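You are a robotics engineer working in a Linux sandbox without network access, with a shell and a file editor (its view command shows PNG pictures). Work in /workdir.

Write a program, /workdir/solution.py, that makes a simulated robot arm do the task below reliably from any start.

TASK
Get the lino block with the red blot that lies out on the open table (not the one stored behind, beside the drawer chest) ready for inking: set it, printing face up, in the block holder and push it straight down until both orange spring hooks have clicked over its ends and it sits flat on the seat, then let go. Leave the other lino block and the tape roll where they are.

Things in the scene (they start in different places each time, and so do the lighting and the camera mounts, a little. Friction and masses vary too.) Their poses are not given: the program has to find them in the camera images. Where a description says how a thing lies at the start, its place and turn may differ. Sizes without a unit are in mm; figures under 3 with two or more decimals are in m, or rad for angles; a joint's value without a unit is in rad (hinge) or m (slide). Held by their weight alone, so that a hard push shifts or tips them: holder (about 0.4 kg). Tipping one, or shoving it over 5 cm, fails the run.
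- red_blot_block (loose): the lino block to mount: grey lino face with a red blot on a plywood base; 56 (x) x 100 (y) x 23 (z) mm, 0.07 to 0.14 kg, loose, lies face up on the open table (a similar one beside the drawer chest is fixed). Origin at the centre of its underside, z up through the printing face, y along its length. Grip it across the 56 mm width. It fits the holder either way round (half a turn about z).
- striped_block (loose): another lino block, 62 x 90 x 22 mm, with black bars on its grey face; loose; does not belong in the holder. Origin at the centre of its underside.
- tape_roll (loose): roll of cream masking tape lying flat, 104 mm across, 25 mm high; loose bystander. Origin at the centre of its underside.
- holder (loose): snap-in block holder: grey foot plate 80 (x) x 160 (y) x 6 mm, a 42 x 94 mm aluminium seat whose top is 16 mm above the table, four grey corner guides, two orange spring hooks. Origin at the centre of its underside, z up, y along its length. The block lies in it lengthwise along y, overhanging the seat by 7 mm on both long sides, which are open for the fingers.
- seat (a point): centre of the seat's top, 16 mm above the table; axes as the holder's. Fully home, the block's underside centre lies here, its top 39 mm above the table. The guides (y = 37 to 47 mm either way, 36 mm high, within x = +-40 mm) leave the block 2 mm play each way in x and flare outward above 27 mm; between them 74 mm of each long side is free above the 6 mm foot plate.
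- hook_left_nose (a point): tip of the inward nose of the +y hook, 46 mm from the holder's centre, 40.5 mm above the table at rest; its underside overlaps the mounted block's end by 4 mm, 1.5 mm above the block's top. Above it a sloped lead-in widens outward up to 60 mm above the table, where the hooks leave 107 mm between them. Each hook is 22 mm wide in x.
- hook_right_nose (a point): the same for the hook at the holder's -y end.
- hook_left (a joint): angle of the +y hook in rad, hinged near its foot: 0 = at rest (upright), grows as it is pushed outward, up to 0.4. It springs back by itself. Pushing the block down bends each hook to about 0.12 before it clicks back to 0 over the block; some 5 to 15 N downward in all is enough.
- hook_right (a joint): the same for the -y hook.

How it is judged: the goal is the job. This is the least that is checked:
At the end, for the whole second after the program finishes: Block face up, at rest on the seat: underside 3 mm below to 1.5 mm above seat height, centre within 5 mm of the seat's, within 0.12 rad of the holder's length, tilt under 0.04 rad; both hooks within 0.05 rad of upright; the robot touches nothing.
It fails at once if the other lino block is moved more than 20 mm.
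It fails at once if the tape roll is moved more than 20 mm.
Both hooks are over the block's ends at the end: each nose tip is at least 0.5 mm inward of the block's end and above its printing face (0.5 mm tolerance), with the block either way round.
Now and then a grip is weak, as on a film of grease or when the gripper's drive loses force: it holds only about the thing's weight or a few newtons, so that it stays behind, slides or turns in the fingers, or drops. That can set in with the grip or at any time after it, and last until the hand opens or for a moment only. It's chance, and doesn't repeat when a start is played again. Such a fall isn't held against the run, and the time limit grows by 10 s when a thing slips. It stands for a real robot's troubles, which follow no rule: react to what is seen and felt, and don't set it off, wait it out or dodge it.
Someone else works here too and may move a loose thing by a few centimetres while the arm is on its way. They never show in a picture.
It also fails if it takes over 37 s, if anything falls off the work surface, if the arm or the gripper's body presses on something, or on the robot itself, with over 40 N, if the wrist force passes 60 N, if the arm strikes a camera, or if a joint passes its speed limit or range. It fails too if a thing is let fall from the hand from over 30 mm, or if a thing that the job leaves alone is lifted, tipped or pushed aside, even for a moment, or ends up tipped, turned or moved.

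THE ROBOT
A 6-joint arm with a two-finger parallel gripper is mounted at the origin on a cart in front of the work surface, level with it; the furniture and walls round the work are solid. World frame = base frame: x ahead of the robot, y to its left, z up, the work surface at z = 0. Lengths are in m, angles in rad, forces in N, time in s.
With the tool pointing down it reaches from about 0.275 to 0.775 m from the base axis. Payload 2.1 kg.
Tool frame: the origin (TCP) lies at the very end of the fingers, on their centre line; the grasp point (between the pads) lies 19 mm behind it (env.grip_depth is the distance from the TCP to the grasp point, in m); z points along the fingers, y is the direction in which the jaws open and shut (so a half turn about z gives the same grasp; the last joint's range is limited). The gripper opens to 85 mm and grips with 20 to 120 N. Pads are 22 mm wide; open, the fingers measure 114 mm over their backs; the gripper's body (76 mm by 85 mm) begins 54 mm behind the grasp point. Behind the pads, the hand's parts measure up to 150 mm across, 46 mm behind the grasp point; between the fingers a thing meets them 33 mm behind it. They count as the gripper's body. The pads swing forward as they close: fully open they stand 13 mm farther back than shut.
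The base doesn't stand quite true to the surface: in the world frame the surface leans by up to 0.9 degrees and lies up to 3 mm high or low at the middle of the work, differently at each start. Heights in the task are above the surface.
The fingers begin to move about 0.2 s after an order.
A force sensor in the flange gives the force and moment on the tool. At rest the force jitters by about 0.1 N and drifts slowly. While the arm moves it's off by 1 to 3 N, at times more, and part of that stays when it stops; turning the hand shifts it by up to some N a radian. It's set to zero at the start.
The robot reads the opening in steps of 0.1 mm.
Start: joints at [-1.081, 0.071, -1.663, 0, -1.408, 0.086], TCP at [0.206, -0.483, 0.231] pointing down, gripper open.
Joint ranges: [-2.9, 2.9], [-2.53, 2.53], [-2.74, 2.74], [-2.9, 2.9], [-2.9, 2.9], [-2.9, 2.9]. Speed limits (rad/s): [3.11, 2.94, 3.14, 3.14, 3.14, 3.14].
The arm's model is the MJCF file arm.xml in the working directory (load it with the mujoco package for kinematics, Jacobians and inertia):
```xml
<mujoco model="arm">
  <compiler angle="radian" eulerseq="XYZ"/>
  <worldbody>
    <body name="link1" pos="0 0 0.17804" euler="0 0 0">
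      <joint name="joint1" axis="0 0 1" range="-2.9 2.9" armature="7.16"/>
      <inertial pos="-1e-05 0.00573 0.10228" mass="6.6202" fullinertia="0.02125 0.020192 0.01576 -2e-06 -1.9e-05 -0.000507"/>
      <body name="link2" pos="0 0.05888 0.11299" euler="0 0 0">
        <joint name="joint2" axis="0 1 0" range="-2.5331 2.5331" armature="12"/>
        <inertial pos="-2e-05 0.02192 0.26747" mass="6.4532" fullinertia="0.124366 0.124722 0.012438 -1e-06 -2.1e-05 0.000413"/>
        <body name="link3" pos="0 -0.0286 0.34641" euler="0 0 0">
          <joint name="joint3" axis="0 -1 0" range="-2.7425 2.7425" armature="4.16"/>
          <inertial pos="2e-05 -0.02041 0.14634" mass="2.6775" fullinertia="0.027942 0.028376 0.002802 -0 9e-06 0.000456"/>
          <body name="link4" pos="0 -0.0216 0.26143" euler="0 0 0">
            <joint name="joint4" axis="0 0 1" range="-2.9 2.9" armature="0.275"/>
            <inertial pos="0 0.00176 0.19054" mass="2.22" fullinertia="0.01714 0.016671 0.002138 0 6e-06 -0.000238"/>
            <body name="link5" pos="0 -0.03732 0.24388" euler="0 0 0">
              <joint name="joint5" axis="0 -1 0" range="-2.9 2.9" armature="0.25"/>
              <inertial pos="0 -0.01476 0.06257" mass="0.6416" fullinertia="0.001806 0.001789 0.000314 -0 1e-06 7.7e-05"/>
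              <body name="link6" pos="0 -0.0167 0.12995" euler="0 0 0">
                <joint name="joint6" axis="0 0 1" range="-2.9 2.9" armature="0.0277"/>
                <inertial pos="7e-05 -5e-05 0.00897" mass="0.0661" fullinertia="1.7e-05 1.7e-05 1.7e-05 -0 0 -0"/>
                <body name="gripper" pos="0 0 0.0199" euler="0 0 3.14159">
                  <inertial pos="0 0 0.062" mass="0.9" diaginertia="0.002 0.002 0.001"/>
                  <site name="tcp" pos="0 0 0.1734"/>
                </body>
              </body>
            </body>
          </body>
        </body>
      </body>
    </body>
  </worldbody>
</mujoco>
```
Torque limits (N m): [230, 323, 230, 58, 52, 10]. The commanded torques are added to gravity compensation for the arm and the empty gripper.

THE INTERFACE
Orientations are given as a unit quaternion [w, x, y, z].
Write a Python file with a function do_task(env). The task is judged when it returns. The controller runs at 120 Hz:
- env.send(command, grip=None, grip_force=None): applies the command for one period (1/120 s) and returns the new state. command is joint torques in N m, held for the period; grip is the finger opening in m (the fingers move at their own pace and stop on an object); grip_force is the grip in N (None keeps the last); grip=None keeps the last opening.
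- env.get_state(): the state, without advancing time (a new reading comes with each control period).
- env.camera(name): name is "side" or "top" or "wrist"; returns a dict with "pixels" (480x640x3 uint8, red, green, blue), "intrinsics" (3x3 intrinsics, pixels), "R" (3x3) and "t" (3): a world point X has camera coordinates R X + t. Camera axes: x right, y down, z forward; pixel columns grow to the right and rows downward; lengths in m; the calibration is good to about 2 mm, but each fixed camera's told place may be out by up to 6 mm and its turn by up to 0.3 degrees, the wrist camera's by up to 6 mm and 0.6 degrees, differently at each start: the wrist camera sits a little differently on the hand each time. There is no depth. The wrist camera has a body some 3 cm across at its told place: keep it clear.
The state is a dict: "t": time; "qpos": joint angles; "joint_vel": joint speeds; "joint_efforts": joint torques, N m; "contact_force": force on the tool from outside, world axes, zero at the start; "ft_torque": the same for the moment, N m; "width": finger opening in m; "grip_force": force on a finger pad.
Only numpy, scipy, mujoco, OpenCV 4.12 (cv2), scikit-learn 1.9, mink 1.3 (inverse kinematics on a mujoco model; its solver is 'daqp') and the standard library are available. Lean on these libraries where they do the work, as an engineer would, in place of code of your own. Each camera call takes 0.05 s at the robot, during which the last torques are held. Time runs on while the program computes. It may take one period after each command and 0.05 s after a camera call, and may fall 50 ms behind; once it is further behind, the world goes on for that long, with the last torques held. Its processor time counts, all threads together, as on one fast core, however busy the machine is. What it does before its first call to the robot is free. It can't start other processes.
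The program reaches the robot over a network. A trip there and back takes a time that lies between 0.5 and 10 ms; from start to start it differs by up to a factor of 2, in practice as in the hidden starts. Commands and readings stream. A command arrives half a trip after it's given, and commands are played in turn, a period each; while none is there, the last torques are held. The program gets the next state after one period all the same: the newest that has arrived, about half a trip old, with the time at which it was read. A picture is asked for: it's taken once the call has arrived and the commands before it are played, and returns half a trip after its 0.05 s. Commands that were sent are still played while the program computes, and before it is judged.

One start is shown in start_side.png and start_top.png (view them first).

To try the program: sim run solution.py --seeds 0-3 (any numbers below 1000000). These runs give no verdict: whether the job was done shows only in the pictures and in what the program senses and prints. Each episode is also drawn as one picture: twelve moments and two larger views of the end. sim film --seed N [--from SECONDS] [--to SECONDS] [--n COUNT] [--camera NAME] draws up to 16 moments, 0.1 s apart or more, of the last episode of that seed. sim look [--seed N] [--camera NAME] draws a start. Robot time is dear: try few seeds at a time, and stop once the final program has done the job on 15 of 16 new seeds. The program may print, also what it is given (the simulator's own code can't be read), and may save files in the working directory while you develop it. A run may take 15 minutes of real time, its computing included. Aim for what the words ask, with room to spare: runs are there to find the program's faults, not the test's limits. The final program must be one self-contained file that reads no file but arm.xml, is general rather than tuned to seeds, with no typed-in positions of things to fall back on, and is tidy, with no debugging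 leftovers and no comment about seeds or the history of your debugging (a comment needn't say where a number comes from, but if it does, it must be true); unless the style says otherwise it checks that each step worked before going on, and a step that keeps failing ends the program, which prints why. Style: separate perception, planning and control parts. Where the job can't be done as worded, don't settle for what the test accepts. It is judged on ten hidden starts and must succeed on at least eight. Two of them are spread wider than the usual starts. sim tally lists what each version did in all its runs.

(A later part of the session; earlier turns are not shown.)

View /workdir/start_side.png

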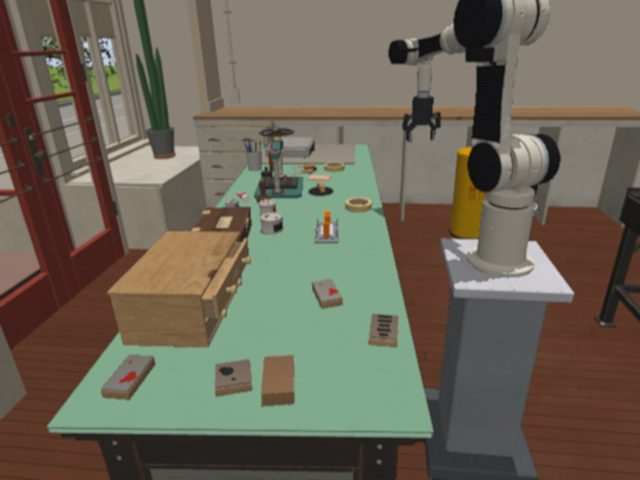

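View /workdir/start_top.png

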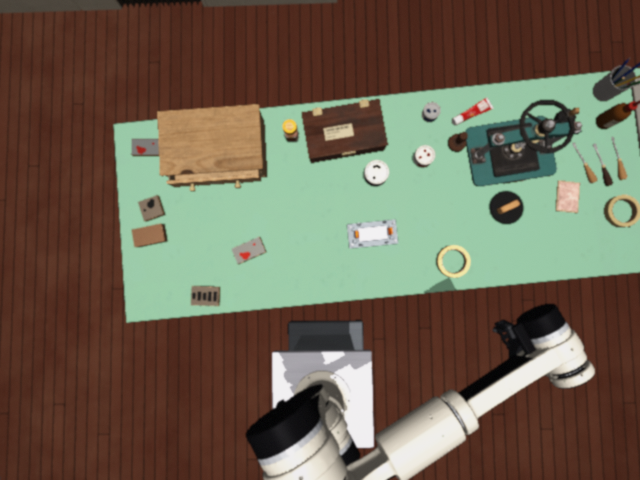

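```bash
cd /workdir; cat > solution.py <<'E'
"""Mount the lino block with the red blot in the snap-in holder.

Perception fits models of the block and the holder to shadow-free colour images and
calibrates the wrist camera on the way. Planning turns poses into joint trajectories.
Control tracks them with torques. Job runs the steps, checks each one and recovers.

Poses are 4x4 matrices. The frames of the block and the holder lie at the centre of the
underside, with z up and x (not y, as in the task's wording) along the length.
"""
from collections import namedtuple

import cv2
import mink
import mujoco
import numpy as np
from scipy.interpolate import CubicSpline
from scipy.ndimage import distance_transform_edt, map_coordinates
from scipy.optimize import least_squares
from scipy.spatial.transform import Rotation

DT = 1 / 120
REACH = 0.82
WRIST_RANGE = 2.75
JOINT_SPEED = np.array([1.6, 1.5, 1.6, 1.8, 1.8, 2.3])
JOINT_ACCEL = np.array([4.0, 4.0, 5.0, 8.0, 8.0, 10.0])

BLOCK = np.array([0.100, 0.056, 0.023])
LINO = np.array([0.099, 0.055])      # the printing face is set in a little from the plywood
PLATE = np.array([0.160, 0.080, 0.006])
SEAT_Z = 0.016
NOSE_Z = 0.0405
HOOK_X = 0.052
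HOOK_TOP_Z = 0.060

CARRY_Z = 0.072                      # underside of the carried block
LOOK_Z = 0.13                        # TCP, for an overview with the wrist camera
OPENING = 0.070
GRIP_FORCE = 60.0
SEAT_FORCE = 24.0
BUMP_FORCE = 10.0
MAX_TILT = 0.35
MAX_ATTEMPTS = 6
LAST_ATTEMPT_TIME = 42.0


class StepFailed(Exception):
    """A step went wrong in a way that a fresh look and another attempt may cure."""


class GiveUp(Exception):
    """The job can't be finished."""


# ------------------------------------------------------------------ geometry

def pose(position=(0, 0, 0), rotvec=(0, 0, 0)):
    result = np.eye(4)
    result[:3, :3] = cv2.Rodrigues(np.array(rotvec, float))[0]
    result[:3, 3] = position
    return result


def shift(x=0.0, y=0.0, z=0.0):
    return pose((x, y, z))


def turn(yaw):
    return pose(rotvec=(0, 0, yaw))


def apply(frame, points):
    return np.asarray(points) @ frame[:3, :3].T + frame[:3, 3]


def relative(frame, other):
    return np.linalg.solve(frame, other)


def rotvec_of(frame):
    return Rotation.from_matrix(frame[:3, :3]).as_rotvec()


def yaw_of(frame):
    return np.arctan2(frame[1, 0], frame[0, 0])


def tilt_of(frame):
    return np.arccos(min(1.0, abs(frame[2, 2])))


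def wrap(angle, period=2 * np.pi):
    return (angle + period / 2) % period - period / 2


def close_to(frame, other, distance, angle):
    step = relative(frame, other)
    return np.linalg.norm(step[:3, 3]) < distance and np.linalg.norm(rotvec_of(step)) < angle


def box_corners(xs, ys, zs):
    return np.array([(x, y, z) for x in xs for y in ys for z in zs])


POINT_DOWN = pose(rotvec=(np.pi, 0, 0))


# ---------------------------------------------------------------- perception

# Model points on an outline, the pixels where they were seen, the outline's normals
# in the picture, and the side of the rectangle each belongs to.
Edges = namedtuple("Edges", "points pixels normals sides")
# A rectangular thing: the size and height of its top, and how far down its sides share
# the top's colour. Marks are (x, z, patch size, share of the patch that has the colour).
Shape = namedtuple("Shape", "size top skirt colour marks")
BLOCK_SHAPE = Shape(LINO, BLOCK[2], 0.0, "red", [(0.0, BLOCK[2], (0.07, 0.056), 0.08)])
HOLDER_SHAPE = Shape(PLATE[:2], PLATE[2], PLATE[2], "orange",
                     [(x, 0.05, (0.022, 0.03), 0.15) for x in (-HOOK_X, HOOK_X)])


class View:
    """A picture as brightness-free colour, in which shadows vanish, with its camera."""

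    def __init__(self, shot):
        self.intrinsics = np.array(shot["intrinsics"])
        from_world = np.eye(4)
        from_world[:3, :3], from_world[:3, 3] = shot["R"], shot["t"]
        self.told = self.camera = np.linalg.inv(from_world)
        r, g, b = cv2.split(cv2.GaussianBlur(shot["pixels"].astype(np.float32), (0, 0), 0.7))
        total = r + g + b + 1
        green, warm = (2 * g - r - b) / total, (r - b) / total
        self.chroma = np.dstack([green, warm])
        self.known = (total > 70).astype(np.uint8)
        greens = green[(green > 0.04) & (total > 200)]
        self.table = green > (0.55 * np.median(greens[::7]) if greens.size else 0.06)
        self.red = (warm > 0.18) & (green < -0.7 * warm) & (total > 70)
        self.orange = ((warm > 0.27) & (green > -0.55 * warm) & (green < 0.25 * warm)
                       & (total > 70))

    def project(self, points, camera=None):
        camera = self.camera if camera is None else camera
        rays = (points - camera[:3, 3]) @ camera[:3, :3] @ self.intrinsics.T
        return rays[:, :2] / rays[:, 2:]

    def homography(self, frame):
        """From the xy plane of a frame to pixels."""
        return self.intrinsics @ relative(self.camera, frame)[:3, [0, 1, 3]]

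    def on_plane(self, pixels, frame):
        """Where the pixels' rays meet the xy plane of a frame, in that frame."""
        hits = np.c_[pixels, np.ones(len(pixels))] @ np.linalg.inv(self.homography(frame)).T
        return hits[:, :2] / hits[:, 2:]

    def rectify(self, image, frame, half, cell):
        """Resample an image on a square grid, `half` cells each way from a frame's origin."""
        grid = np.array([[cell, 0, -half * cell], [0, cell, -half * cell], [0, 0, 1]])
        return cv2.warpPerspective(np.asarray(image, np.float32), self.homography(frame) @ grid,
                                   (2 * half + 1,) * 2,
                                   flags=cv2.INTER_LINEAR | cv2.WARP_INVERSE_MAP)

    def hide(self, corners):
        """Ignore the part of the picture that a convex body covers."""
        hull = cv2.convexHull(np.round(self.project(corners)).astype(np.int32))
        cv2.fillConvexPoly(self.known, hull, 0)

    def hide_hand(self, tool, opening):
        self.hide(apply(tool, box_corners((-0.038, 0.038), (-0.043, 0.043), (-0.1, -0.073))))
        for side in (-1, 1):
            pad = side * (opening / 2 + np.array([0.0, 0.016]))
            links = side * np.array([opening / 2, 0.075])
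            self.hide(apply(tool, box_corners((-0.013, 0.013), pad, (-0.05, 0.0))))
            self.hide(apply(tool, box_corners((-0.02, 0.02), links, (-0.09, -0.045))))

    def hide_block(self, block):
        x, y = BLOCK[:2] / 2 + 0.002
        self.hide(apply(block, box_corners((-x, x), (-y, y), (0, BLOCK[2]))))


def search(view, shape, around, span, cell, yaws):
    """Best match, within reach, for a shape ringed by bare table: (pose, score up to 3)."""
    def mean_over(image, size):
        return cv2.blur(image, tuple(2 * int(s / cell / 2) + 1 for s in size))

    half = int((span + shape.size[0] / 2 + 0.02) / cell)
    steps = np.arange(-half, half + 1, dtype=np.float32) * cell
    xs, ys = steps[None, :], steps[:, None]
    solid = (np.where(view.table, -1, 1) * view.known).astype(np.float32)
    colour = (getattr(view, shape.colour) * view.known).astype(np.float32)
    outer = shape.size + 0.03
    share = shape.size.prod() / outer.prod()
    best, best_score = around, 0.0
    for yaw in yaws:
        frame = around @ turn(yaw)
        flat = view.rectify(solid, frame @ shift(z=shape.top), half, cell)
        inside = mean_over(flat, shape.size)
        score = inside - (mean_over(flat, outer) - share * inside) / (1 - share)
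        marked = 0.0
        for x, z, size, fill in shape.marks:
            seen = mean_over(view.rectify(colour, frame @ shift(x, 0, z), half, cell), size)
            marked = marked + np.minimum(seen / fill, 1) / len(shape.marks)
        base = np.linalg.inv(frame)[:2, 3].tolist()
        allowed = ((xs - base[0]) ** 2 + (ys - base[1]) ** 2 < REACH ** 2) & (marked > 0.25)
        score = (score + marked) * (allowed & (xs ** 2 + ys ** 2 < span ** 2))
        _, peak, _, (column, row) = cv2.minMaxLoc(score)
        if peak > best_score:
            best, best_score = frame @ shift(steps[column], steps[row]), peak
    return best, best_score


def outline(shape, eye):
    """Points, directions along and outward, and side numbers of an outline seen from `eye`."""
    rows = []
    for side, (axis, sign) in enumerate([(0, 1), (0, -1), (1, 1), (1, -1)]):
        out, along = sign * np.eye(3)[axis], np.eye(3)[1 - axis]
        reach, half = shape.size[axis] / 2, shape.size[1 - axis] / 2 - 0.004
        z = shape.top - (shape.skirt if eye @ out > reach else 0.0)
        for s in np.linspace(-half, half, int(half / 0.0015)):
            rows.append(np.r_[out * reach + along * s + (0, 0, z), along, out, side])
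    rows = np.array(rows)
    return rows[:, :3], rows[:, 3:6], rows[:, 6:9], rows[:, 9].astype(int)


def find_edges(view, shape, frame, margin):
    """Walk outward across the expected outline to where the thing's own colour ends."""
    points, along, out, sides = outline(shape, relative(frame, view.camera)[:3, 3])
    centres = view.project(apply(frame, points))
    tangents = view.project(apply(frame, points + 0.001 * along)) - centres
    tangents /= np.linalg.norm(tangents, axis=1, keepdims=True)
    normals = tangents[:, ::-1] * (1, -1)
    spans = np.sum((view.project(apply(frame, points + margin * out)) - centres) * normals, 1)
    normals *= np.sign(spans)[:, None]
    reach = max(4.0, np.median(np.abs(spans)))
    steps = np.arange(-reach, reach + 2.5, 0.5)
    lines = centres[:, None] + steps[None, :, None] * normals[:, None]

    def sample(image, offset=0):
        where = (lines + offset * tangents[:, None]).astype(np.float32)
        return cv2.remap(image, where, None, cv2.INTER_LINEAR)

    colours = np.mean([sample(view.chroma, offset) for offset in range(-2, 3)], axis=0)
    known = sample(view.known) > 0
    found, offsets = [], []
    if known[:, 0].any():
        change = np.linalg.norm(colours - np.median(colours[known[:, 0], 0], axis=0), axis=2)
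        for i, first in enumerate(np.argmax(change > 0.022, axis=1)):
            if 2 <= first < len(steps) - 5 and known[i, :first + 5].all():
                level = max(change[i, first:first + 5].max() / 2, change[i, 0] + 1e-4)
                k = np.argmax(change[i] >= level)
                if k > 0:
                    found.append(i)
                    offsets.append(np.interp(level, change[i, k - 1:k + 1], steps[k - 1:k + 1]))
    pixels = centres[found] + np.reshape(offsets, (-1, 1)) * normals[found]
    return Edges(points[found], pixels, normals[found], sides[found])


def edge_errors(view, edges, frame, camera=None):
    expected = view.project(apply(frame, edges.points), camera)
    return np.sum((expected - edges.pixels) * edges.normals, axis=1)


def nudge(frame, step):
    """Move a frame by a step of the fits: three shifts in mm, three turns in 0.01 rad."""
    return frame @ pose(step[:3] * 0.001, step[3:] * 0.01)


def fit_pose(errors, frame, freedom):
    """The pose near `frame` with the least pixel errors; `freedom` is the likely step."""
    def residuals(step):
        return np.r_[errors(nudge(frame, step)), 0.5 * step / freedom]
    fit = least_squares(residuals, np.zeros(6), loss="soft_l1", f_scale=0.5, ftol=1e-4,
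                        max_nfev=25)
    return nudge(frame, fit.x)


def inliers(view, edges, frame, tolerance):
    keep = np.abs(edge_errors(view, edges, frame)) < tolerance
    return Edges(*(field[keep] for field in edges))


class Blot:
    """The red pattern on the block's face, learnt from a view of the block lying flat."""
    CELL, HALF = 0.00025, 240

    def __init__(self, view, block):
        face = block @ shift(z=BLOCK[2])
        steps = np.abs(np.arange(-self.HALF, self.HALF + 1)) * self.CELL
        red = view.rectify(view.red, face, self.HALF, self.CELL) > 0.5
        red &= (steps[None, :] < LINO[0] / 2) & (steps[:, None] < LINO[1] / 2)
        signed = np.where(red, 0.5 - distance_transform_edt(red),
                          distance_transform_edt(~red) - 0.5)
        self.distance = cv2.GaussianBlur(signed, (0, 0), 2) * self.CELL
        _, _, stats, centres = cv2.connectedComponentsWithStats(red.astype(np.uint8))
        main = 1 + np.argmax(stats[1:, cv2.CC_STAT_AREA])
        self.area = stats[main, cv2.CC_STAT_AREA] * self.CELL ** 2
        self.centre = (centres[main] - self.HALF) * self.CELL

    def errors(self, view, rim, block):
        """How far, in pixels, the seen rim of the red pattern lies from the learnt one."""
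        face = block @ shift(z=BLOCK[2])
        cells = view.on_plane(rim, face) / self.CELL + self.HALF
        scale = view.intrinsics[0, 0] / np.linalg.norm(face[:3, 3] - view.camera[:3, 3])
        return scale * map_coordinates(self.distance, cells.T[::-1], order=1, mode="nearest")

    def candidates(self, view, guess):
        """(Rough block pose, rim pixels) for each red patch of about the right size."""
        red = cv2.morphologyEx(view.red * view.known, cv2.MORPH_OPEN, np.ones((3, 3), np.uint8))
        fine = cv2.resize(red * 255, None, fx=3, fy=3) > 127
        contours, _ = cv2.findContours(fine.astype(np.uint8), cv2.RETR_EXTERNAL,
                                       cv2.CHAIN_APPROX_NONE)
        rims = [(contour[::6, 0] - 1) / 3 for contour in contours if len(contour) > 30]
        face = guess @ shift(z=BLOCK[2])
        moments = [cv2.moments(view.on_plane(rim, face).astype(np.float32) * 1000) for rim in rims]
        areas = np.array([m["m00"] for m in moments]) * 1e-6
        centres = [np.array([m["m10"], m["m01"]]) / max(m["m00"], 1e-9) / 1000 for m in moments]
        for i in np.argsort([np.linalg.norm(centre) for centre in centres]):
            if not 0.3 < areas[i] / self.area < 3.0:
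                continue
            scale = np.sqrt(self.area / areas[i])
            rim = np.vstack([other for other, centre in zip(rims, centres)
                             if scale * np.linalg.norm(centre - centres[i]) < 0.06])
            eye = relative(face, view.camera)[:3, 3]
            anchor = face @ pose(eye + scale * (np.r_[centres[i], 0] - eye))
            poses = [anchor @ turn(yaw) @ shift(*-self.centre, -BLOCK[2])
                     for yaw in np.linspace(0, 2 * np.pi, 48, endpoint=False)]
            yield min(poses, key=lambda p: np.abs(self.errors(view, rim, p)).mean()), rim


class Scene:
    """Estimates of the wrist camera's mount, the table's plane and the things on it."""
    MOUNT_SPREAD = np.array([4.0, 4.0, 4.0, 0.6, 0.6, 0.6])
    PLANE_SPREAD = np.array([3.0, 1.0, 1.0])

    def __init__(self):
        self.mount = np.zeros(6)
        self.plane = np.zeros(3)
        self.sightings = []
        self.overhead = None
        self.blot = None

    def wrist_view(self, shot, tool, opening):
        view = View(shot)
        view.camera = nudge(view.told, self.mount)
        view.hide_hand(tool, opening)
        return view

    def table(self, plane=None):
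        """A frame on the table's surface, below the top camera."""
        height, roll, pitch = self.plane if plane is None else plane
        return nudge(shift(*self.overhead.camera[:2, 3]), np.array([0, 0, height, roll, pitch, 0]))

    def laid_flat(self, frame):
        local = relative(self.table(), frame)
        return self.table() @ shift(*local[:2, 3]) @ turn(yaw_of(local))

    def survey(self, shape):
        """Rough pose from the top camera, or None."""
        found, score = search(self.overhead, shape, self.table(), 0.65, 0.005,
                              np.linspace(0, np.pi, 24, endpoint=False))
        return found if score > 1.6 else None

    def locate(self, view, shape, guess, turn_range=0.8):
        """(Pose, edges) of a thing lying flat near a guess, or None."""
        frame, score = search(view, shape, self.laid_flat(guess), 0.1, 0.002,
                              np.arange(-turn_range, turn_range + 0.01, 0.05))
        if score < 0.6:
            return None
        for margin in (0.007, 0.003):
            edges = find_edges(view, shape, frame, margin)
            for tolerance in (2.0, 1.0):
                frame = fit_pose(lambda f: edge_errors(view, edges, f), frame,
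                                 np.array([20, 20, 3, 0.05, 0.05, 20]))
                edges = inliers(view, edges, frame, tolerance)
        seen = np.bincount(edges.sides, minlength=4) >= 5
        return (frame, edges) if seen.sum() >= 3 else None

    def calibrate(self, frame, looks):
        """Add (view, edges) pairs of one thing at rest and refit the mount and the table.

        Returns the thing's pose, or None, changing nothing, if the views disagree.
        """
        sightings = self.sightings + [(frame, looks)]
        places = [relative(self.table(), self.laid_flat(f)) for f, _ in sightings]

        def frames(x):
            table = self.table(x[6:9])
            return [nudge(table @ place, np.array([dx, dy, 0, 0, 0, yaw]))
                    for place, (dx, dy, yaw) in zip(places, x[9:].reshape(-1, 3))]

        def errors(x):
            return [edge_errors(view, edges, f, nudge(view.told, x[:6]))
                    for f, (_, pairs) in zip(frames(x), sightings) for view, edges in pairs]

        def residuals(x):
            return np.concatenate(errors(x) + [x[:6] / self.MOUNT_SPREAD,
                                               x[6:9] / self.PLANE_SPREAD])

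        start = np.r_[self.mount, self.plane, np.zeros(3 * len(sightings))]
        x = least_squares(residuals, start, method="lm", ftol=1e-5, x_scale=1.0).x
        if max(np.sqrt(np.mean(e ** 2)) for e in errors(x)) > 0.7 or np.abs(x[:3]).max() > 11:
            return None
        self.mount, self.plane = x[:6], x[6:9]
        self.sightings = [(f, pairs) for f, (_, pairs) in zip(frames(x), sightings)]
        for view, _ in looks:
            view.camera = nudge(view.told, self.mount)
        return self.sightings[-1][0]

    def track_block(self, view, guess):
        """The block's full pose, lying anywhere or held, from its blot and edges; or None."""
        freedom = np.array([30, 30, 30, 20, 20, 30])
        for block, rim in self.blot.candidates(view, guess):
            block = fit_pose(lambda f: self.blot.errors(view, rim, f), block, freedom / 3)
            fitting = np.abs(self.blot.errors(view, rim, block)) < 1.5
            if fitting.mean() < 0.7 or np.hypot(*block[:2, 3]) > REACH:
                continue
            rim = rim[fitting]
            for margin, tolerance in ((0.005, 8.0), (0.003, 2.0), (0.002, 1.0)):
                edges = inliers(view, find_edges(view, BLOCK_SHAPE, block, margin), block,
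                                tolerance)
                block = fit_pose(lambda f: np.r_[0.5 * self.blot.errors(view, rim, f),
                                                 edge_errors(view, edges, f)], block, freedom)
            return block
        return None

    def settle(self, block):
        """Snap a measured pose to the table if it lies flat there."""
        flat = self.laid_flat(block)
        return flat if close_to(flat, block, 0.003, 0.05) else block

    def clearance_map(self, height, own):
        """A function of world points: the distance to whatever isn't bare table from above.

        `own` lists the (shape, pose) pairs that don't count as obstacles.
        """
        view, cell, half = self.overhead, 0.005, 170
        free = view.table.astype(np.uint8)
        for shape, frame in own:
            x, y = shape.size / 2 + 0.015
            corners = view.project(apply(frame, box_corners((-x, x), (-y, y), (0, shape.top))))
            cv2.fillConvexPoly(free, cv2.convexHull(corners.astype(np.int32)), 1)
        origin = view.camera[:2, 3]
        flat = view.rectify(cv2.medianBlur(free, 3), shift(*origin, height), half, cell)
        distance = distance_transform_edt(flat > 0.5) * cell
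        return lambda points: map_coordinates(
            distance, ((points[:, :2] - origin) / cell + half).T[::-1], order=1)


def hook_reach(view, holder):
    """How far out from the holder's centre the top of each hook stands; nan if unseen."""
    orange = cv2.morphologyEx(view.orange * view.known, cv2.MORPH_OPEN, np.ones((3, 3), np.uint8))
    x, y = view.on_plane(np.argwhere(orange)[:, ::-1], holder @ shift(z=HOOK_TOP_Z)).T
    ends = [side * x[(np.abs(y) < 0.008) & (np.abs(side * x - HOOK_X) < 0.022)] for side in (1, -1)]
    return np.array([np.sort(end)[-15] if len(end) > 40 else np.nan for end in ends])


def covered_share(view, frame, xs, ys):
    """The share of a patch of a frame's xy plane in which something other than table shows."""
    cell, half = 0.002, 40
    taken = view.rectify(~view.table * view.known, frame, half, cell)
    columns, rows = (slice(*sorted(int(round(v / cell)) + half for v in span)) for span in (xs, ys))
    return taken[rows, columns].mean()


# ------------------------------------------------------------------ planning

Trajectory = namedtuple("Trajectory", "positions speeds accelerations")


class Model:
    """Kinematics and gravity-free dynamics of the arm."""

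    def __init__(self):
        self.model = mujoco.MjModel.from_xml_path("arm.xml")
        self.model.opt.gravity[:] = 0
        self.data = mujoco.MjData(self.model)
        self.configuration = mink.Configuration(self.model)
        self.task = mink.FrameTask("tcp", "site", position_cost=1.0, orientation_cost=0.3)
        self.limits = [mink.ConfigurationLimit(self.model, min_distance_from_limits=0.04)]

    def tool(self, joints):
        self.configuration.update(joints)
        return self.configuration.get_transform_frame_to_world("tcp", "site").as_matrix()

    def solve(self, tool, seed):
        self.configuration.update(seed)
        self.task.set_target(mink.SE3.from_matrix(tool))
        for _ in range(40):
            if np.abs(self.task.compute_error(self.configuration)).max() < 2e-6:
                return self.configuration.q
            step = mink.solve_ik(self.configuration, [self.task], 1.0, "daqp", damping=1e-8,
                                 limits=self.limits)
            self.configuration.integrate_inplace(step, 0.4 / max(0.4, np.abs(step).max()))
        raise StepFailed(f"the hand can't reach {np.round(tool[:3, 3], 3)}")

    def dynamics(self, joints, speeds):
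        self.data.qpos[:], self.data.qvel[:] = joints, speeds
        mujoco.mj_forward(self.model, self.data)
        inertia = np.zeros((6, 6))
        mujoco.mj_fullM(self.model, self.data, inertia)
        return inertia, self.data.qfrc_bias


def wrist_angle(frame):
    """The last joint's angle with the hand pointing down and its x along the frame's."""
    return wrap(np.arctan2(frame[1, 3], frame[0, 3]) - yaw_of(frame))


def timed(knots, duration):
    """A minimum-jerk run through joint knots, slowed if need be to the joints' limits."""
    path = CubicSpline(np.linspace(0, 1, len(knots)), knots)

    def sample(seconds):
        count = int(np.ceil(seconds / DT))
        u, seconds = np.arange(1, count + 1) / count, count * DT
        s = u ** 3 * (10 - 15 * u + 6 * u ** 2)
        rate = (30 * u ** 2 * (1 - u) ** 2 / seconds)[:, None]
        gain = (60 * u * (1 - u) * (1 - 2 * u) / seconds ** 2)[:, None]
        return Trajectory(path(s), path(s, 1) * rate, path(s, 2) * rate ** 2 + path(s, 1) * gain)

    trial = sample(duration)
    return sample(duration * max(1.0, np.max(np.abs(trial.speeds) / JOINT_SPEED),
                                 np.sqrt(np.max(np.abs(trial.accelerations) / JOINT_ACCEL))))


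def arc(start, end, bulge, count):
    s = np.linspace(0, 1, count)[:, None]
    return start + s * (end - start) + 4 * s * (1 - s) * np.asarray(bulge)


def plan_move(model, joints, goal, duration, bulge=(0, 0, 0)):
    """Take the TCP along a line, or an arc, turning the way the last joint's range allows."""
    start = model.tool(joints)
    swing = wrap(np.arctan2(goal[1, 3], goal[0, 3]) - np.arctan2(start[1, 3], start[0, 3]))
    spin = swing - (wrist_angle(goal) - wrist_angle(start))
    lean = rotvec_of(relative(turn(spin) @ start, goal))
    count = 4 + int(np.linalg.norm(goal[:3, 3] - start[:3, 3]) / 0.05)
    knots = [joints]
    for i, position in enumerate(arc(start[:3, 3], goal[:3, 3], bulge, count)[1:], 1):
        s = i / (count - 1)
        tool = turn(s * spin) @ start @ pose(rotvec=s * lean)
        tool[:3, 3] = position
        knots.append(model.solve(tool, knots[-1]))
    return timed(knots, duration)


def plan_detour(start, end, clearance):
    """The sideways bulge that best keeps a carried block over bare table."""
    across = np.cross((0, 0, 1), end - start)

    def cost(share):
        crowding = np.maximum(0, 1 - clearance(arc(start, end, share * across, 30)) / 0.08)
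        return np.mean(crowding ** 2) + 0.3 * share ** 2

    return min(np.linspace(-0.4, 0.4, 9), key=cost) * across


def choose_end(frame, wrist, clearance):
    """The frame or its half turn: the one with less wrist travel and room for the camera."""
    def cost(option):
        angle = wrist_angle(option)
        room = clearance(apply(option, [(0.085, 0, 0)]))[0]
        return (abs(angle - wrist) + 3 * max(0.0, 1 - room / 0.03)
                + 10 * max(0.0, abs(angle) - 2.3) + 100 * (abs(angle) > WRIST_RANGE))
    return min((frame, frame @ turn(np.pi)), key=cost)


def same_end(frame, other):
    """The frame or its half turn, whichever points the way the other does."""
    return frame if frame[:3, 0] @ other[:3, 0] > 0 else frame @ turn(np.pi)


def limit_tilt(tool):
    """The tool pose, leaning no more than the hand can without touching things below."""
    tilt = tilt_of(tool)
    if tilt <= MAX_TILT:
        return tool
    axis = np.cross(tool[:3, 2], (0, 0, -1)) / np.sin(tilt)
    return tool @ pose(rotvec=tool[:3, :3].T @ axis * (tilt - MAX_TILT))


def viewpoint(frame, height=LOOK_Z):
    """An upright tool pose from which the wrist camera sees all of a thing."""
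    return shift(*frame[:2, 3], height) @ turn(yaw_of(frame)) @ shift(-0.03) @ POINT_DOWN


def calibration_viewpoints(holder):
    """Views at different turns, leans and heights, which together reveal the camera mount."""
    way = 1.0 if wrist_angle(holder) > 0 else -1.0
    leaning = [holder @ turn(way * yaw) @ pose(rotvec=(0, lean, 0)) @ shift(z=height) @ POINT_DOWN
               for yaw, lean, height in ((1.5, -0.45, 0.19), (0.8, 0.0, 0.19))]
    return leaning + [viewpoint(holder)]


def plan_grasp(view, block):
    """A grip across the block, as near its middle as the room for the fingers allows."""
    def cost(x):
        return 4 * abs(x) + max(
            covered_share(view, block @ shift(z=BLOCK[2]), (x - 0.014, x + 0.014),
                          (side * 0.034, side * (OPENING / 2 + 0.016))) for side in (-1, 1))
    return block @ shift(min((0, -0.008, 0.008, -0.016, 0.016), key=cost)) @ POINT_DOWN


def between_hooks(block, holder):
    """Whether the block lies so that a push straight down takes it to the seat."""
    local = relative(holder, block)
    x, y, _ = apply(local, (0, 0, BLOCK[2] / 2))
    return (abs(x) < 0.010 and abs(y) < 0.007 and abs(wrap(yaw_of(local), np.pi)) < 0.15
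            and abs(local[2, 1]) < 0.25 and abs(local[2, 0]) < 0.45)


def lower_end_height(block, holder):
    local = relative(holder, block)
    return local[2, 3] - abs(local[2, 0]) * BLOCK[0] / 2


def on_seat(block, holder):
    return close_to(same_end(holder, block) @ shift(z=SEAT_Z), block, 0.005, 0.08)


# ------------------------------------------------------------------- control

class Arm:
    """Computed-torque tracking, guarded moves and the gripper."""
    BANDWIDTH = np.array([22.0, 22.0, 22.0, 24.0, 24.0, 30.0])
    DRY_FRICTION = np.array([1.6, 2.6, 1.9, 0.35, 0.38, 0.09])
    VISCOUS_FRICTION = np.array([1.2, 1.2, 1.2, 0.15, 0.15, 0.13])
    LAG = 1.5 * DT

    def __init__(self, env, model):
        self.env, self.model = env, model
        self.state = env.get_state()
        self.target = np.array(self.state["qpos"])
        self.integral = np.zeros(6)
        self.force = np.zeros(3)
        self.opening = self.squeeze = None

    @property
    def tool(self):
        return self.model.tool(self.state["qpos"])

    @property
    def width(self):
        return self.state["width"]

    def send(self, torque):
        self.state = self.env.send(torque, self.opening, self.squeeze)
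        self.force = self.force + 0.4 * (self.state["contact_force"] - self.force)

    def step(self, joints, speeds, accelerations):
        self.target = joints
        inertia, coriolis = self.model.dynamics(joints, speeds)
        spring = self.BANDWIDTH ** 2 * (joints - self.LAG * speeds - self.state["qpos"])
        damper = 35.0 * (speeds - self.LAG * accelerations - self.state["joint_vel"])
        friction = self.DRY_FRICTION * np.tanh(speeds / 0.005) + self.VISCOUS_FRICTION * speeds
        bound = 6 * self.DRY_FRICTION
        self.integral = np.clip(self.integral + 4 * DT * inertia @ spring, -bound, bound)
        self.send(inertia @ (accelerations + spring + damper) + coriolis + friction + self.integral)

    def hold(self, seconds):
        for _ in range(round(seconds / DT)):
            self.step(self.target, np.zeros(6), np.zeros(6))

    def follow(self, trajectory, stop=None):
        """Track a trajectory; brake along it and return False as soon as `stop()` holds."""
        for i, sample in enumerate(zip(*trajectory)):
            self.step(*sample)
            if stop is not None and stop():
                self.brake(trajectory.speeds[i])
                return False
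        return True

    def brake(self, speeds):
        count = int(np.max(np.abs(speeds) / (2 * JOINT_ACCEL)) / DT)
        for i in range(count):
            now = speeds * (1 - (i + 0.5) / count)
            self.step(self.target + now * DT, now, -speeds / (count * DT))
        self.target = np.array(self.state["qpos"])
        self.hold(0.1)

    def move(self, goal, duration, stop=None, bulge=(0, 0, 0)):
        return self.follow(plan_move(self.model, self.target, goal, duration, bulge), stop)

    def force_guard(self, limit):
        """A stop condition: the force on the tool has changed from now by over `limit`."""
        zero = self.force
        return lambda: np.linalg.norm(self.force - zero) > limit

    def picture(self, camera):
        self.hold(0.1)
        shot = self.env.camera(camera)
        self.state = self.env.get_state()
        return shot

    def order_opening(self, opening):
        self.opening, self.squeeze = opening, 20.0

    def set_opening(self, opening):
        self.order_opening(opening)
        for _ in range(30):
            if abs(self.width - opening) < 0.002:
                return
            self.hold(0.05)
        raise StepFailed("the fingers are blocked")

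    def grip(self):
        """Close slowly, because the pads swing towards the table, and then squeeze."""
        for opening in np.arange(self.width, BLOCK[1] - 0.008, -0.05 * DT):
            self.order_opening(opening)
            self.hold(DT)
        self.opening, self.squeeze = 0.03, GRIP_FORCE
        self.hold(0.35)

    def lost_grip(self):
        return self.width < BLOCK[1] - 0.008


# ------------------------------------------------------------------- the job

class Job:
    """The steps of the job, each with its check."""

    def __init__(self, env):
        self.arm = Arm(env, Model())
        self.scene = Scene()
        self.home = self.arm.tool
        self.block = self.holder = None
        self.held = None            # the block's pose in the tool frame while it's gripped
        self.hooks_at_rest = None
        self.low_clearance = self.high_clearance = None

    def look(self):
        shot = self.arm.picture("wrist")
        return self.scene.wrist_view(shot, self.arm.tool, self.arm.width)

    def facing(self, frame):
        return choose_end(frame, wrist_angle(self.arm.tool), self.high_clearance)

    def survey(self):
        """Find the block, the holder and the free table roughly, with the top camera."""
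        for _ in range(3):
            self.scene.overhead = View(self.arm.picture("top"))
            self.block = self.scene.survey(BLOCK_SHAPE)
            self.holder = self.scene.survey(HOLDER_SHAPE)
            if self.block is not None and self.holder is not None:
                own = [(BLOCK_SHAPE, self.block), (HOLDER_SHAPE, self.holder)]
                self.low_clearance = self.scene.clearance_map(0.02, own)
                self.high_clearance = self.scene.clearance_map(0.12, own)
                return
        missing = "the block, face up," if self.block is None else "the holder"
        raise GiveUp(f"the top camera doesn't show {missing} within reach")

    def survey_again(self):
        self.arm.move(shift(z=self.home[2, 3] - self.arm.tool[2, 3]) @ self.arm.tool, 0.5)
        self.arm.move(self.home, 1.0)
        self.survey()

    def study_holder(self):
        """Measure the holder from several sides, which also calibrates the wrist camera."""
        for _ in range(3):
            self.holder, looks = self.facing(self.holder), []
            for tool in calibration_viewpoints(self.holder):
                self.arm.move(tool, 0.6)
                view = self.look()
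                found = self.scene.locate(view, HOLDER_SHAPE, self.holder)
                if found is None:
                    break
                self.holder = self.scene.laid_flat(found[0])
                looks.append((view, found[1]))
            else:
                holder = self.scene.calibrate(self.holder, looks)
                if holder is not None:
                    self.holder = holder
                    self.hooks_at_rest = np.nanmean(hook_reach(view, holder))
                    return
            print("The views of the holder don't agree; looking again.")
            if not looks:
                self.survey_again()
        raise GiveUp("the holder can't be measured with the wrist camera")

    def study_block(self):
        """Measure the block where it lies, and learn its blot."""
        for _ in range(3):
            self.block = self.facing(self.block)
            self.arm.move(viewpoint(self.block, 0.11), 0.6)
            view = self.look()
            found = self.scene.locate(view, BLOCK_SHAPE, self.block, np.pi / 2)
            if found is None:
                self.survey_again()
                continue
            self.block = found[0]
            block = self.scene.calibrate(self.block, [(view, found[1])])
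            if block is not None:
                self.block, self.scene.blot = block, Blot(view, block)
                return
        raise GiveUp("the block can't be measured with the wrist camera")

    def see_block(self, view):
        block = self.scene.track_block(view, self.block)
        if block is None:
            raise StepFailed("the block's face isn't in view")
        self.block = self.scene.settle(block)

    def see_holder(self, view):
        """Update the holder's pose from what the block leaves in view; False if too little."""
        view.hide_block(self.block)
        found = self.scene.locate(view, HOLDER_SHAPE, self.holder)
        if found is not None:
            self.holder = self.scene.laid_flat(found[0])
        return found is not None

    def reach_around_block(self):
        """Bring the open fingers down on both sides of the block, following it if it moves."""
        self.arm.order_opening(OPENING)
        above = shift(z=0.04) @ limit_tilt(self.facing(self.block) @ POINT_DOWN)
        for _ in range(4):
            if not close_to(shift(z=self.arm.tool[2, 3] - above[2, 3]) @ above, self.arm.tool,
                            0.04, 0.3):
                self.arm.move(shift(z=max(0.0, 0.09 - above[2, 3])) @ above, 0.5)
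            if not self.arm.move(above, 0.6, self.arm.force_guard(1.5 * BUMP_FORCE)):
                raise StepFailed("the hand met something above the block")
            self.arm.set_opening(OPENING)
            view = self.look()
            self.see_block(view)
            block = same_end(self.block, above)
            if close_to(block, self.scene.laid_flat(block), 0.001, 0.01):
                grasp = plan_grasp(view, block)
            else:
                grasp = limit_tilt(block @ shift(z=0.003) @ POINT_DOWN)
                floor = self.scene.laid_flat(block)[2, 3] + 0.045 * abs(grasp[2, 1])
                grasp[2, 3] = max(grasp[2, 3], floor)
            above = grasp @ shift(z=-0.04)
            if close_to(above, self.arm.tool, 0.003, 0.04):
                if not self.arm.move(grasp, 0.8, self.arm.force_guard(BUMP_FORCE)):
                    raise StepFailed("the fingers met something beside the block")
                return
        raise StepFailed("the block doesn't stay in place")

    def grasp(self):
        self.reach_around_block()
        self.arm.grip()
        if abs(self.arm.width - BLOCK[1]) > 0.007:
            raise StepFailed("the fingers didn't close across the block")
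        self.see_block(self.look())
        self.held = relative(self.arm.tool, self.block)
        if abs(self.held[0, 3]) > 0.021:
            raise StepFailed("the grip is too far from the block's middle")

    def check_grip(self, view):
        """Measure the block in the hand; return how far its ends have slipped since last time."""
        tool = self.arm.tool
        self.block = tool @ self.held
        block = None if self.arm.lost_grip() else self.scene.track_block(view, self.block)
        if block is None:
            raise StepFailed("the block slipped out of the fingers")
        if close_to(block, self.block, 0.0012, 0.02):
            return 0.0
        ends = box_corners((-BLOCK[0] / 2, BLOCK[0] / 2), (0,), (0,))
        slip = np.linalg.norm(apply(block, ends) - apply(self.block, ends), axis=1).max()
        self.block, self.held = block, relative(tool, block)
        return slip

    def tool_for(self, frame, height):
        """The tool pose that holds the block level at a height over a frame, facing its way."""
        held = same_end(self.held, np.eye(4))
        return frame @ shift(z=height) @ np.linalg.inv(held)

    def set_down(self, place):
        """Lower the block until it touches what is below."""
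        goal = limit_tilt(self.tool_for(place, -0.002))
        goal[2, 3] = max(goal[2, 3], place[2, 3])
        drop = np.linalg.norm(goal[:3, 3] - self.arm.tool[:3, 3])
        self.arm.move(goal, 0.4 + 12 * drop, self.arm.force_guard(6.0))
        self.block = self.arm.tool @ self.held

    def carry_to(self, goal, duration, bulge=(0, 0, 0)):
        if not self.arm.move(goal, duration, self.arm.lost_grip, bulge):
            self.block = self.scene.laid_flat(self.arm.tool @ self.held)
            raise StepFailed("the block dropped on the way")

    def carry(self):
        """Lift the block, take it to the holder and line it up above the hooks."""
        origin = same_end(self.scene.laid_flat(self.block), self.arm.tool)
        picked = self.arm.tool
        self.carry_to(shift(z=0.012) @ picked, 0.4)
        if self.check_grip(self.look()) > 0.004:
            self.arm.move(picked, 0.5, self.arm.force_guard(6.0))
            raise StepFailed("the block slipped as it was lifted")
        rise = max(0.015, CARRY_Z - lower_end_height(self.block, origin))
        self.carry_to(shift(z=rise) @ self.arm.tool, 0.55)
        self.holder = self.facing(self.holder)
        start, goal = self.arm.tool, limit_tilt(self.tool_for(self.holder, CARRY_Z + 0.005))
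        bulge = plan_detour(start[:3, 3], goal[:3, 3], self.low_clearance)
        duration = 0.6 + 1.8 * np.linalg.norm(goal[:3, 3] - start[:3, 3])
        self.carry_to(goal, duration, bulge)
        if not self.line_up():
            self.carry_to(shift(z=0.03) @ self.arm.tool, 0.4)
            self.carry_to(shift(z=0.02) @ start, duration, bulge)
            self.set_down(origin)
            raise StepFailed("the block couldn't be lined up with the holder and was put back")

    def line_up(self):
        """Correct the hand until one picture shows the block straight above the seat."""
        for _ in range(5):
            view = self.look()
            self.check_grip(view)
            if tilt_of(self.held) > MAX_TILT or abs(self.held[0, 3]) > 0.023:
                return False
            if not self.see_holder(view):
                self.carry_to(self.tool_for(self.holder @ shift(-0.05), LOOK_Z), 0.7)
                continue
            goal = self.tool_for(self.holder, CARRY_Z + 0.005)
            if close_to(goal, self.arm.tool, 0.002, 0.02):
                return True
            self.carry_to(goal, 0.35 + 6 * np.linalg.norm(goal[:3, 3] - self.arm.tool[:3, 3]))
        return False

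    def insert(self):
        """Push the held block down through the hooks until the seat stops it."""
        self.holder = same_end(self.holder, self.arm.tool)
        blocked = self.arm.force_guard(SEAT_FORCE)

        def lower_to(height, speed):
            goal = self.tool_for(self.holder, height)
            seconds = 0.2 + np.linalg.norm(goal[:3, 3] - self.arm.tool[:3, 3]) / speed
            return self.arm.move(goal, seconds, lambda: blocked() or self.arm.lost_grip())

        if lower_to(NOSE_Z - 0.004, 0.04):
            if self.check_grip(self.look()) > 0.005:
                raise StepFailed("the block slid in the fingers against the hooks")
            if lower_to(SEAT_Z + 0.003, 0.04):
                lower_to(SEAT_Z - 0.005, 0.007)
        self.check_grip(self.look())
        if not on_seat(self.block, self.holder):
            raise StepFailed("the block stopped short of the seat")

    def press(self):
        """Push a block that is partly in home with the fingertips, nearer its higher end."""
        self.holder = same_end(self.holder, self.arm.tool)
        local = relative(self.holder, same_end(self.block, self.holder))
        x = np.clip(0.5 * local[2, 0], -0.015, 0.015)
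        top = local[2, 3] + BLOCK[2] + 0.03 * abs(local[2, 0])
        bottom = SEAT_Z + BLOCK[2] - 0.006
        self.arm.set_opening(0.025)
        self.arm.move(self.holder @ shift(x, 0, top + 0.005) @ POINT_DOWN, 0.8,
                      self.arm.force_guard(BUMP_FORCE))
        self.arm.move(self.holder @ shift(x, 0, bottom) @ POINT_DOWN,
                      0.8 + (top - bottom) / 0.015, self.arm.force_guard(SEAT_FORCE))
        self.arm.move(shift(z=0.03) @ self.arm.tool, 0.4)

    def let_go(self):
        self.held = None
        self.arm.set_opening(OPENING)
        tool = self.arm.tool
        self.arm.move(tool @ shift(z=-max(0.02, 0.085 - tool[2, 3])), 0.6)

    def inspect(self):
        """Find the block afresh; True if it sits on the seat with both hooks sprung back."""
        for height in (LOOK_Z, 0.22, None):
            if height is None:
                self.survey_again()
            self.arm.move(viewpoint(self.facing(self.block), height or LOOK_Z), 0.5)
            view = self.look()
            block = self.scene.track_block(view, self.scene.laid_flat(self.block))
            if block is not None:
                break
        else:
            raise GiveUp("the block can't be found with its printing face up")
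        self.block = self.scene.settle(block)
        found = self.scene.locate(view, HOLDER_SHAPE, self.holder)
        if found is not None:
            self.holder = self.scene.laid_flat(found[0])
        bend = hook_reach(view, self.holder) - self.hooks_at_rest
        return on_seat(self.block, self.holder) and bool(np.all(np.abs(bend) < 0.0018))

    def attempt(self):
        engaged = between_hooks(self.block, self.holder)
        if engaged and lower_end_height(self.block, self.holder) < SEAT_Z + 0.005:
            self.press()
            return
        self.grasp()
        if not engaged:
            self.carry()
        self.insert()

    def run(self):
        self.survey()
        self.study_holder()
        self.study_block()
        for _ in range(MAX_ATTEMPTS):
            reason = "the block isn't flat on the seat under both hooks"
            try:
                self.attempt()
            except StepFailed as failure:
                reason = str(failure)
            self.let_go()
            if self.inspect():
                return
            print(f"Not mounted at {self.arm.state['t']:.1f} s: {reason}.")
            if self.arm.state["t"] > LAST_ATTEMPT_TIME:
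                raise GiveUp(f"out of time; {reason}")
        raise GiveUp(f"{MAX_ATTEMPTS} attempts failed; {reason}")


def do_task(env):
    cv2.setNumThreads(1)
    job = Job(env)
    try:
        job.run()
        print("Done: the block sits on the seat and both hooks have sprung back over it.")
    except (GiveUp, StepFailed) as failure:
        print(f"Stopped: {failure}.")
    job.arm.hold(0.1)
E
cat > dev/off1.py <<'E'
import sys,pickle,time; sys.path.insert(0,'.')
from solution import *
np.set_printoptions(precision=2,suppress=True,linewidth=150); cv2.setNumThreads(1)
pics,L=pickle.load(open('data/p1_0.pkl','rb')); P={p['tag']:p for p in pics}
def f(T): return np.r_[T[:3,3]*1e3,np.degrees([yaw_of(T),T[2,0],T[2,1]])]
S=Scene(); t=time.time(); S.overhead=View(P['top']); b=S.survey(BLOCK_SHAPE); h=S.survey(HOLDER_SHAPE); print(f(b),f(h),time.time()-t)
def tool(k):
    T=np.eye(4);T[:3,3],T[:3,:3]=P[k]['tool'];return T
V=lambda k:S.wrist_view(P[k],tool(k),P[k]['s']['width'])
for shape,g,ks in((HOLDER_SHAPE,h,['h0','h1','h2']),(BLOCK_SHAPE,b,['b0','b1','b2'])):
    looks=[]
    for k in ks:
        t=time.time(); v=V(k); r=S.locate(v,shape,g); print(k,f(r[0]),np.bincount(r[1].sides),edge_errors(v,r[1],r[0]).std(),time.time()-t); looks.append((v,r[1]))
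    t=time.time(); g=S.calibrate(r[0],looks); print(f(g),S.mount,S.plane,time.time()-t)
    for v,e in looks:
        er=edge_errors(v,e,g); print([round(er[e.sides==s].mean(),2) for s in set(e.sides)],er.std())
        if shape is HOLDER_SHAPE: print(hook_reach(v,g)*1e3); h=g
S.blot=Blot(looks[0][0],g)
for k in ['b0','b1','b2','g0','g1','g2','g3','g4']:
    v=V(k); t=time.time(); B=S.track_block(v,g); print(k,f(B),f(relative(tool(k)@POINT_DOWN,B)),time.time()-t)
    if k in('g3','g4'):
        v.hide_block(B); r=S.locate(v,HOLDER_SHAPE,h); print('  holder',f(r[0]),np.bincount(r[1].sides))
M=Model(); t=time.time(); tr=plan_move(M,pics[0]['s']['qpos'],calibration_viewpoints(choose_end(h,0,lambda p:[1]))[0],.6); print(len(tr[0])*DT,tr[0][-1],time.time()-t)
E
python dev/off1.py
```

```text
[571.5  263.77   0.    75.     0.     0.  ] [635.86  52.82   0.   112.5    0.     0.  ] 0.3683791160583496
h0 [636.37  45.36  -2.88 115.93   0.01  -0.03] [24 24 42 50] 0.2882321402759046 0.19576478004455566
h1 [643.37  48.55  -2.86 115.85   0.02   0.  ] [ 0 24 44 44] 0.1507093251095784 0.18075799942016602
h2 [643.3   48.18  -2.5  115.84   0.03   0.  ] [ 0 24 37 37] 0.16213168633544636 0.12674450874328613
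[641.59  43.55   0.14 115.87   0.28  -0.56] [ 2.79 -1.45 -3.56  0.44  0.32  0.04] [-1.67  0.87 -0.66] 0.012750864028930664
[np.float64(-0.18), np.float64(-0.18), np.float64(0.3), np.float64(0.23)] 0.258996508956058
[57.24 57.11]
[np.float64(0.07), np.float64(0.06), np.float64(0.04)] 0.10848226686349031
[52.99 57.24]
[np.float64(-0.06), np.float64(-0.08), np.float64(-0.07)] 0.1069643380142765
[  nan 57.61]
b0 [579.28 257.83  -1.18  72.41   0.53  -0.2 ] [14 10 19 18] 0.6148318025738999 0.11509966850280762
b1 [579.35 257.38  -5.7   72.8    0.58  -0.22] [15  0 16 21] 0.1880392553574617 0.1370077133178711
b2 [579.42 257.68  -2.99  72.84   0.58  -0.22] [14  0  8 11] 0.20181285923749084 0.1065206527709961
Traceback (most recent call last):
  File "/workdir/dev/off1.py", line 14, in <module>
    t=time.time(); g=S.calibrate(r[0],looks); print(f(g),S.mount,S.plane,time.time()-t)
                                                    ~^^^
  File "/workdir/dev/off1.py", line 5, in f
    def f(T): return np.r_[T[:3,3]*1e3,np.degrees([yaw_of(T),T[2,0],T[2,1]])]
                           ~^^^^^^
TypeError: 'NoneType' object is not subscriptable
```

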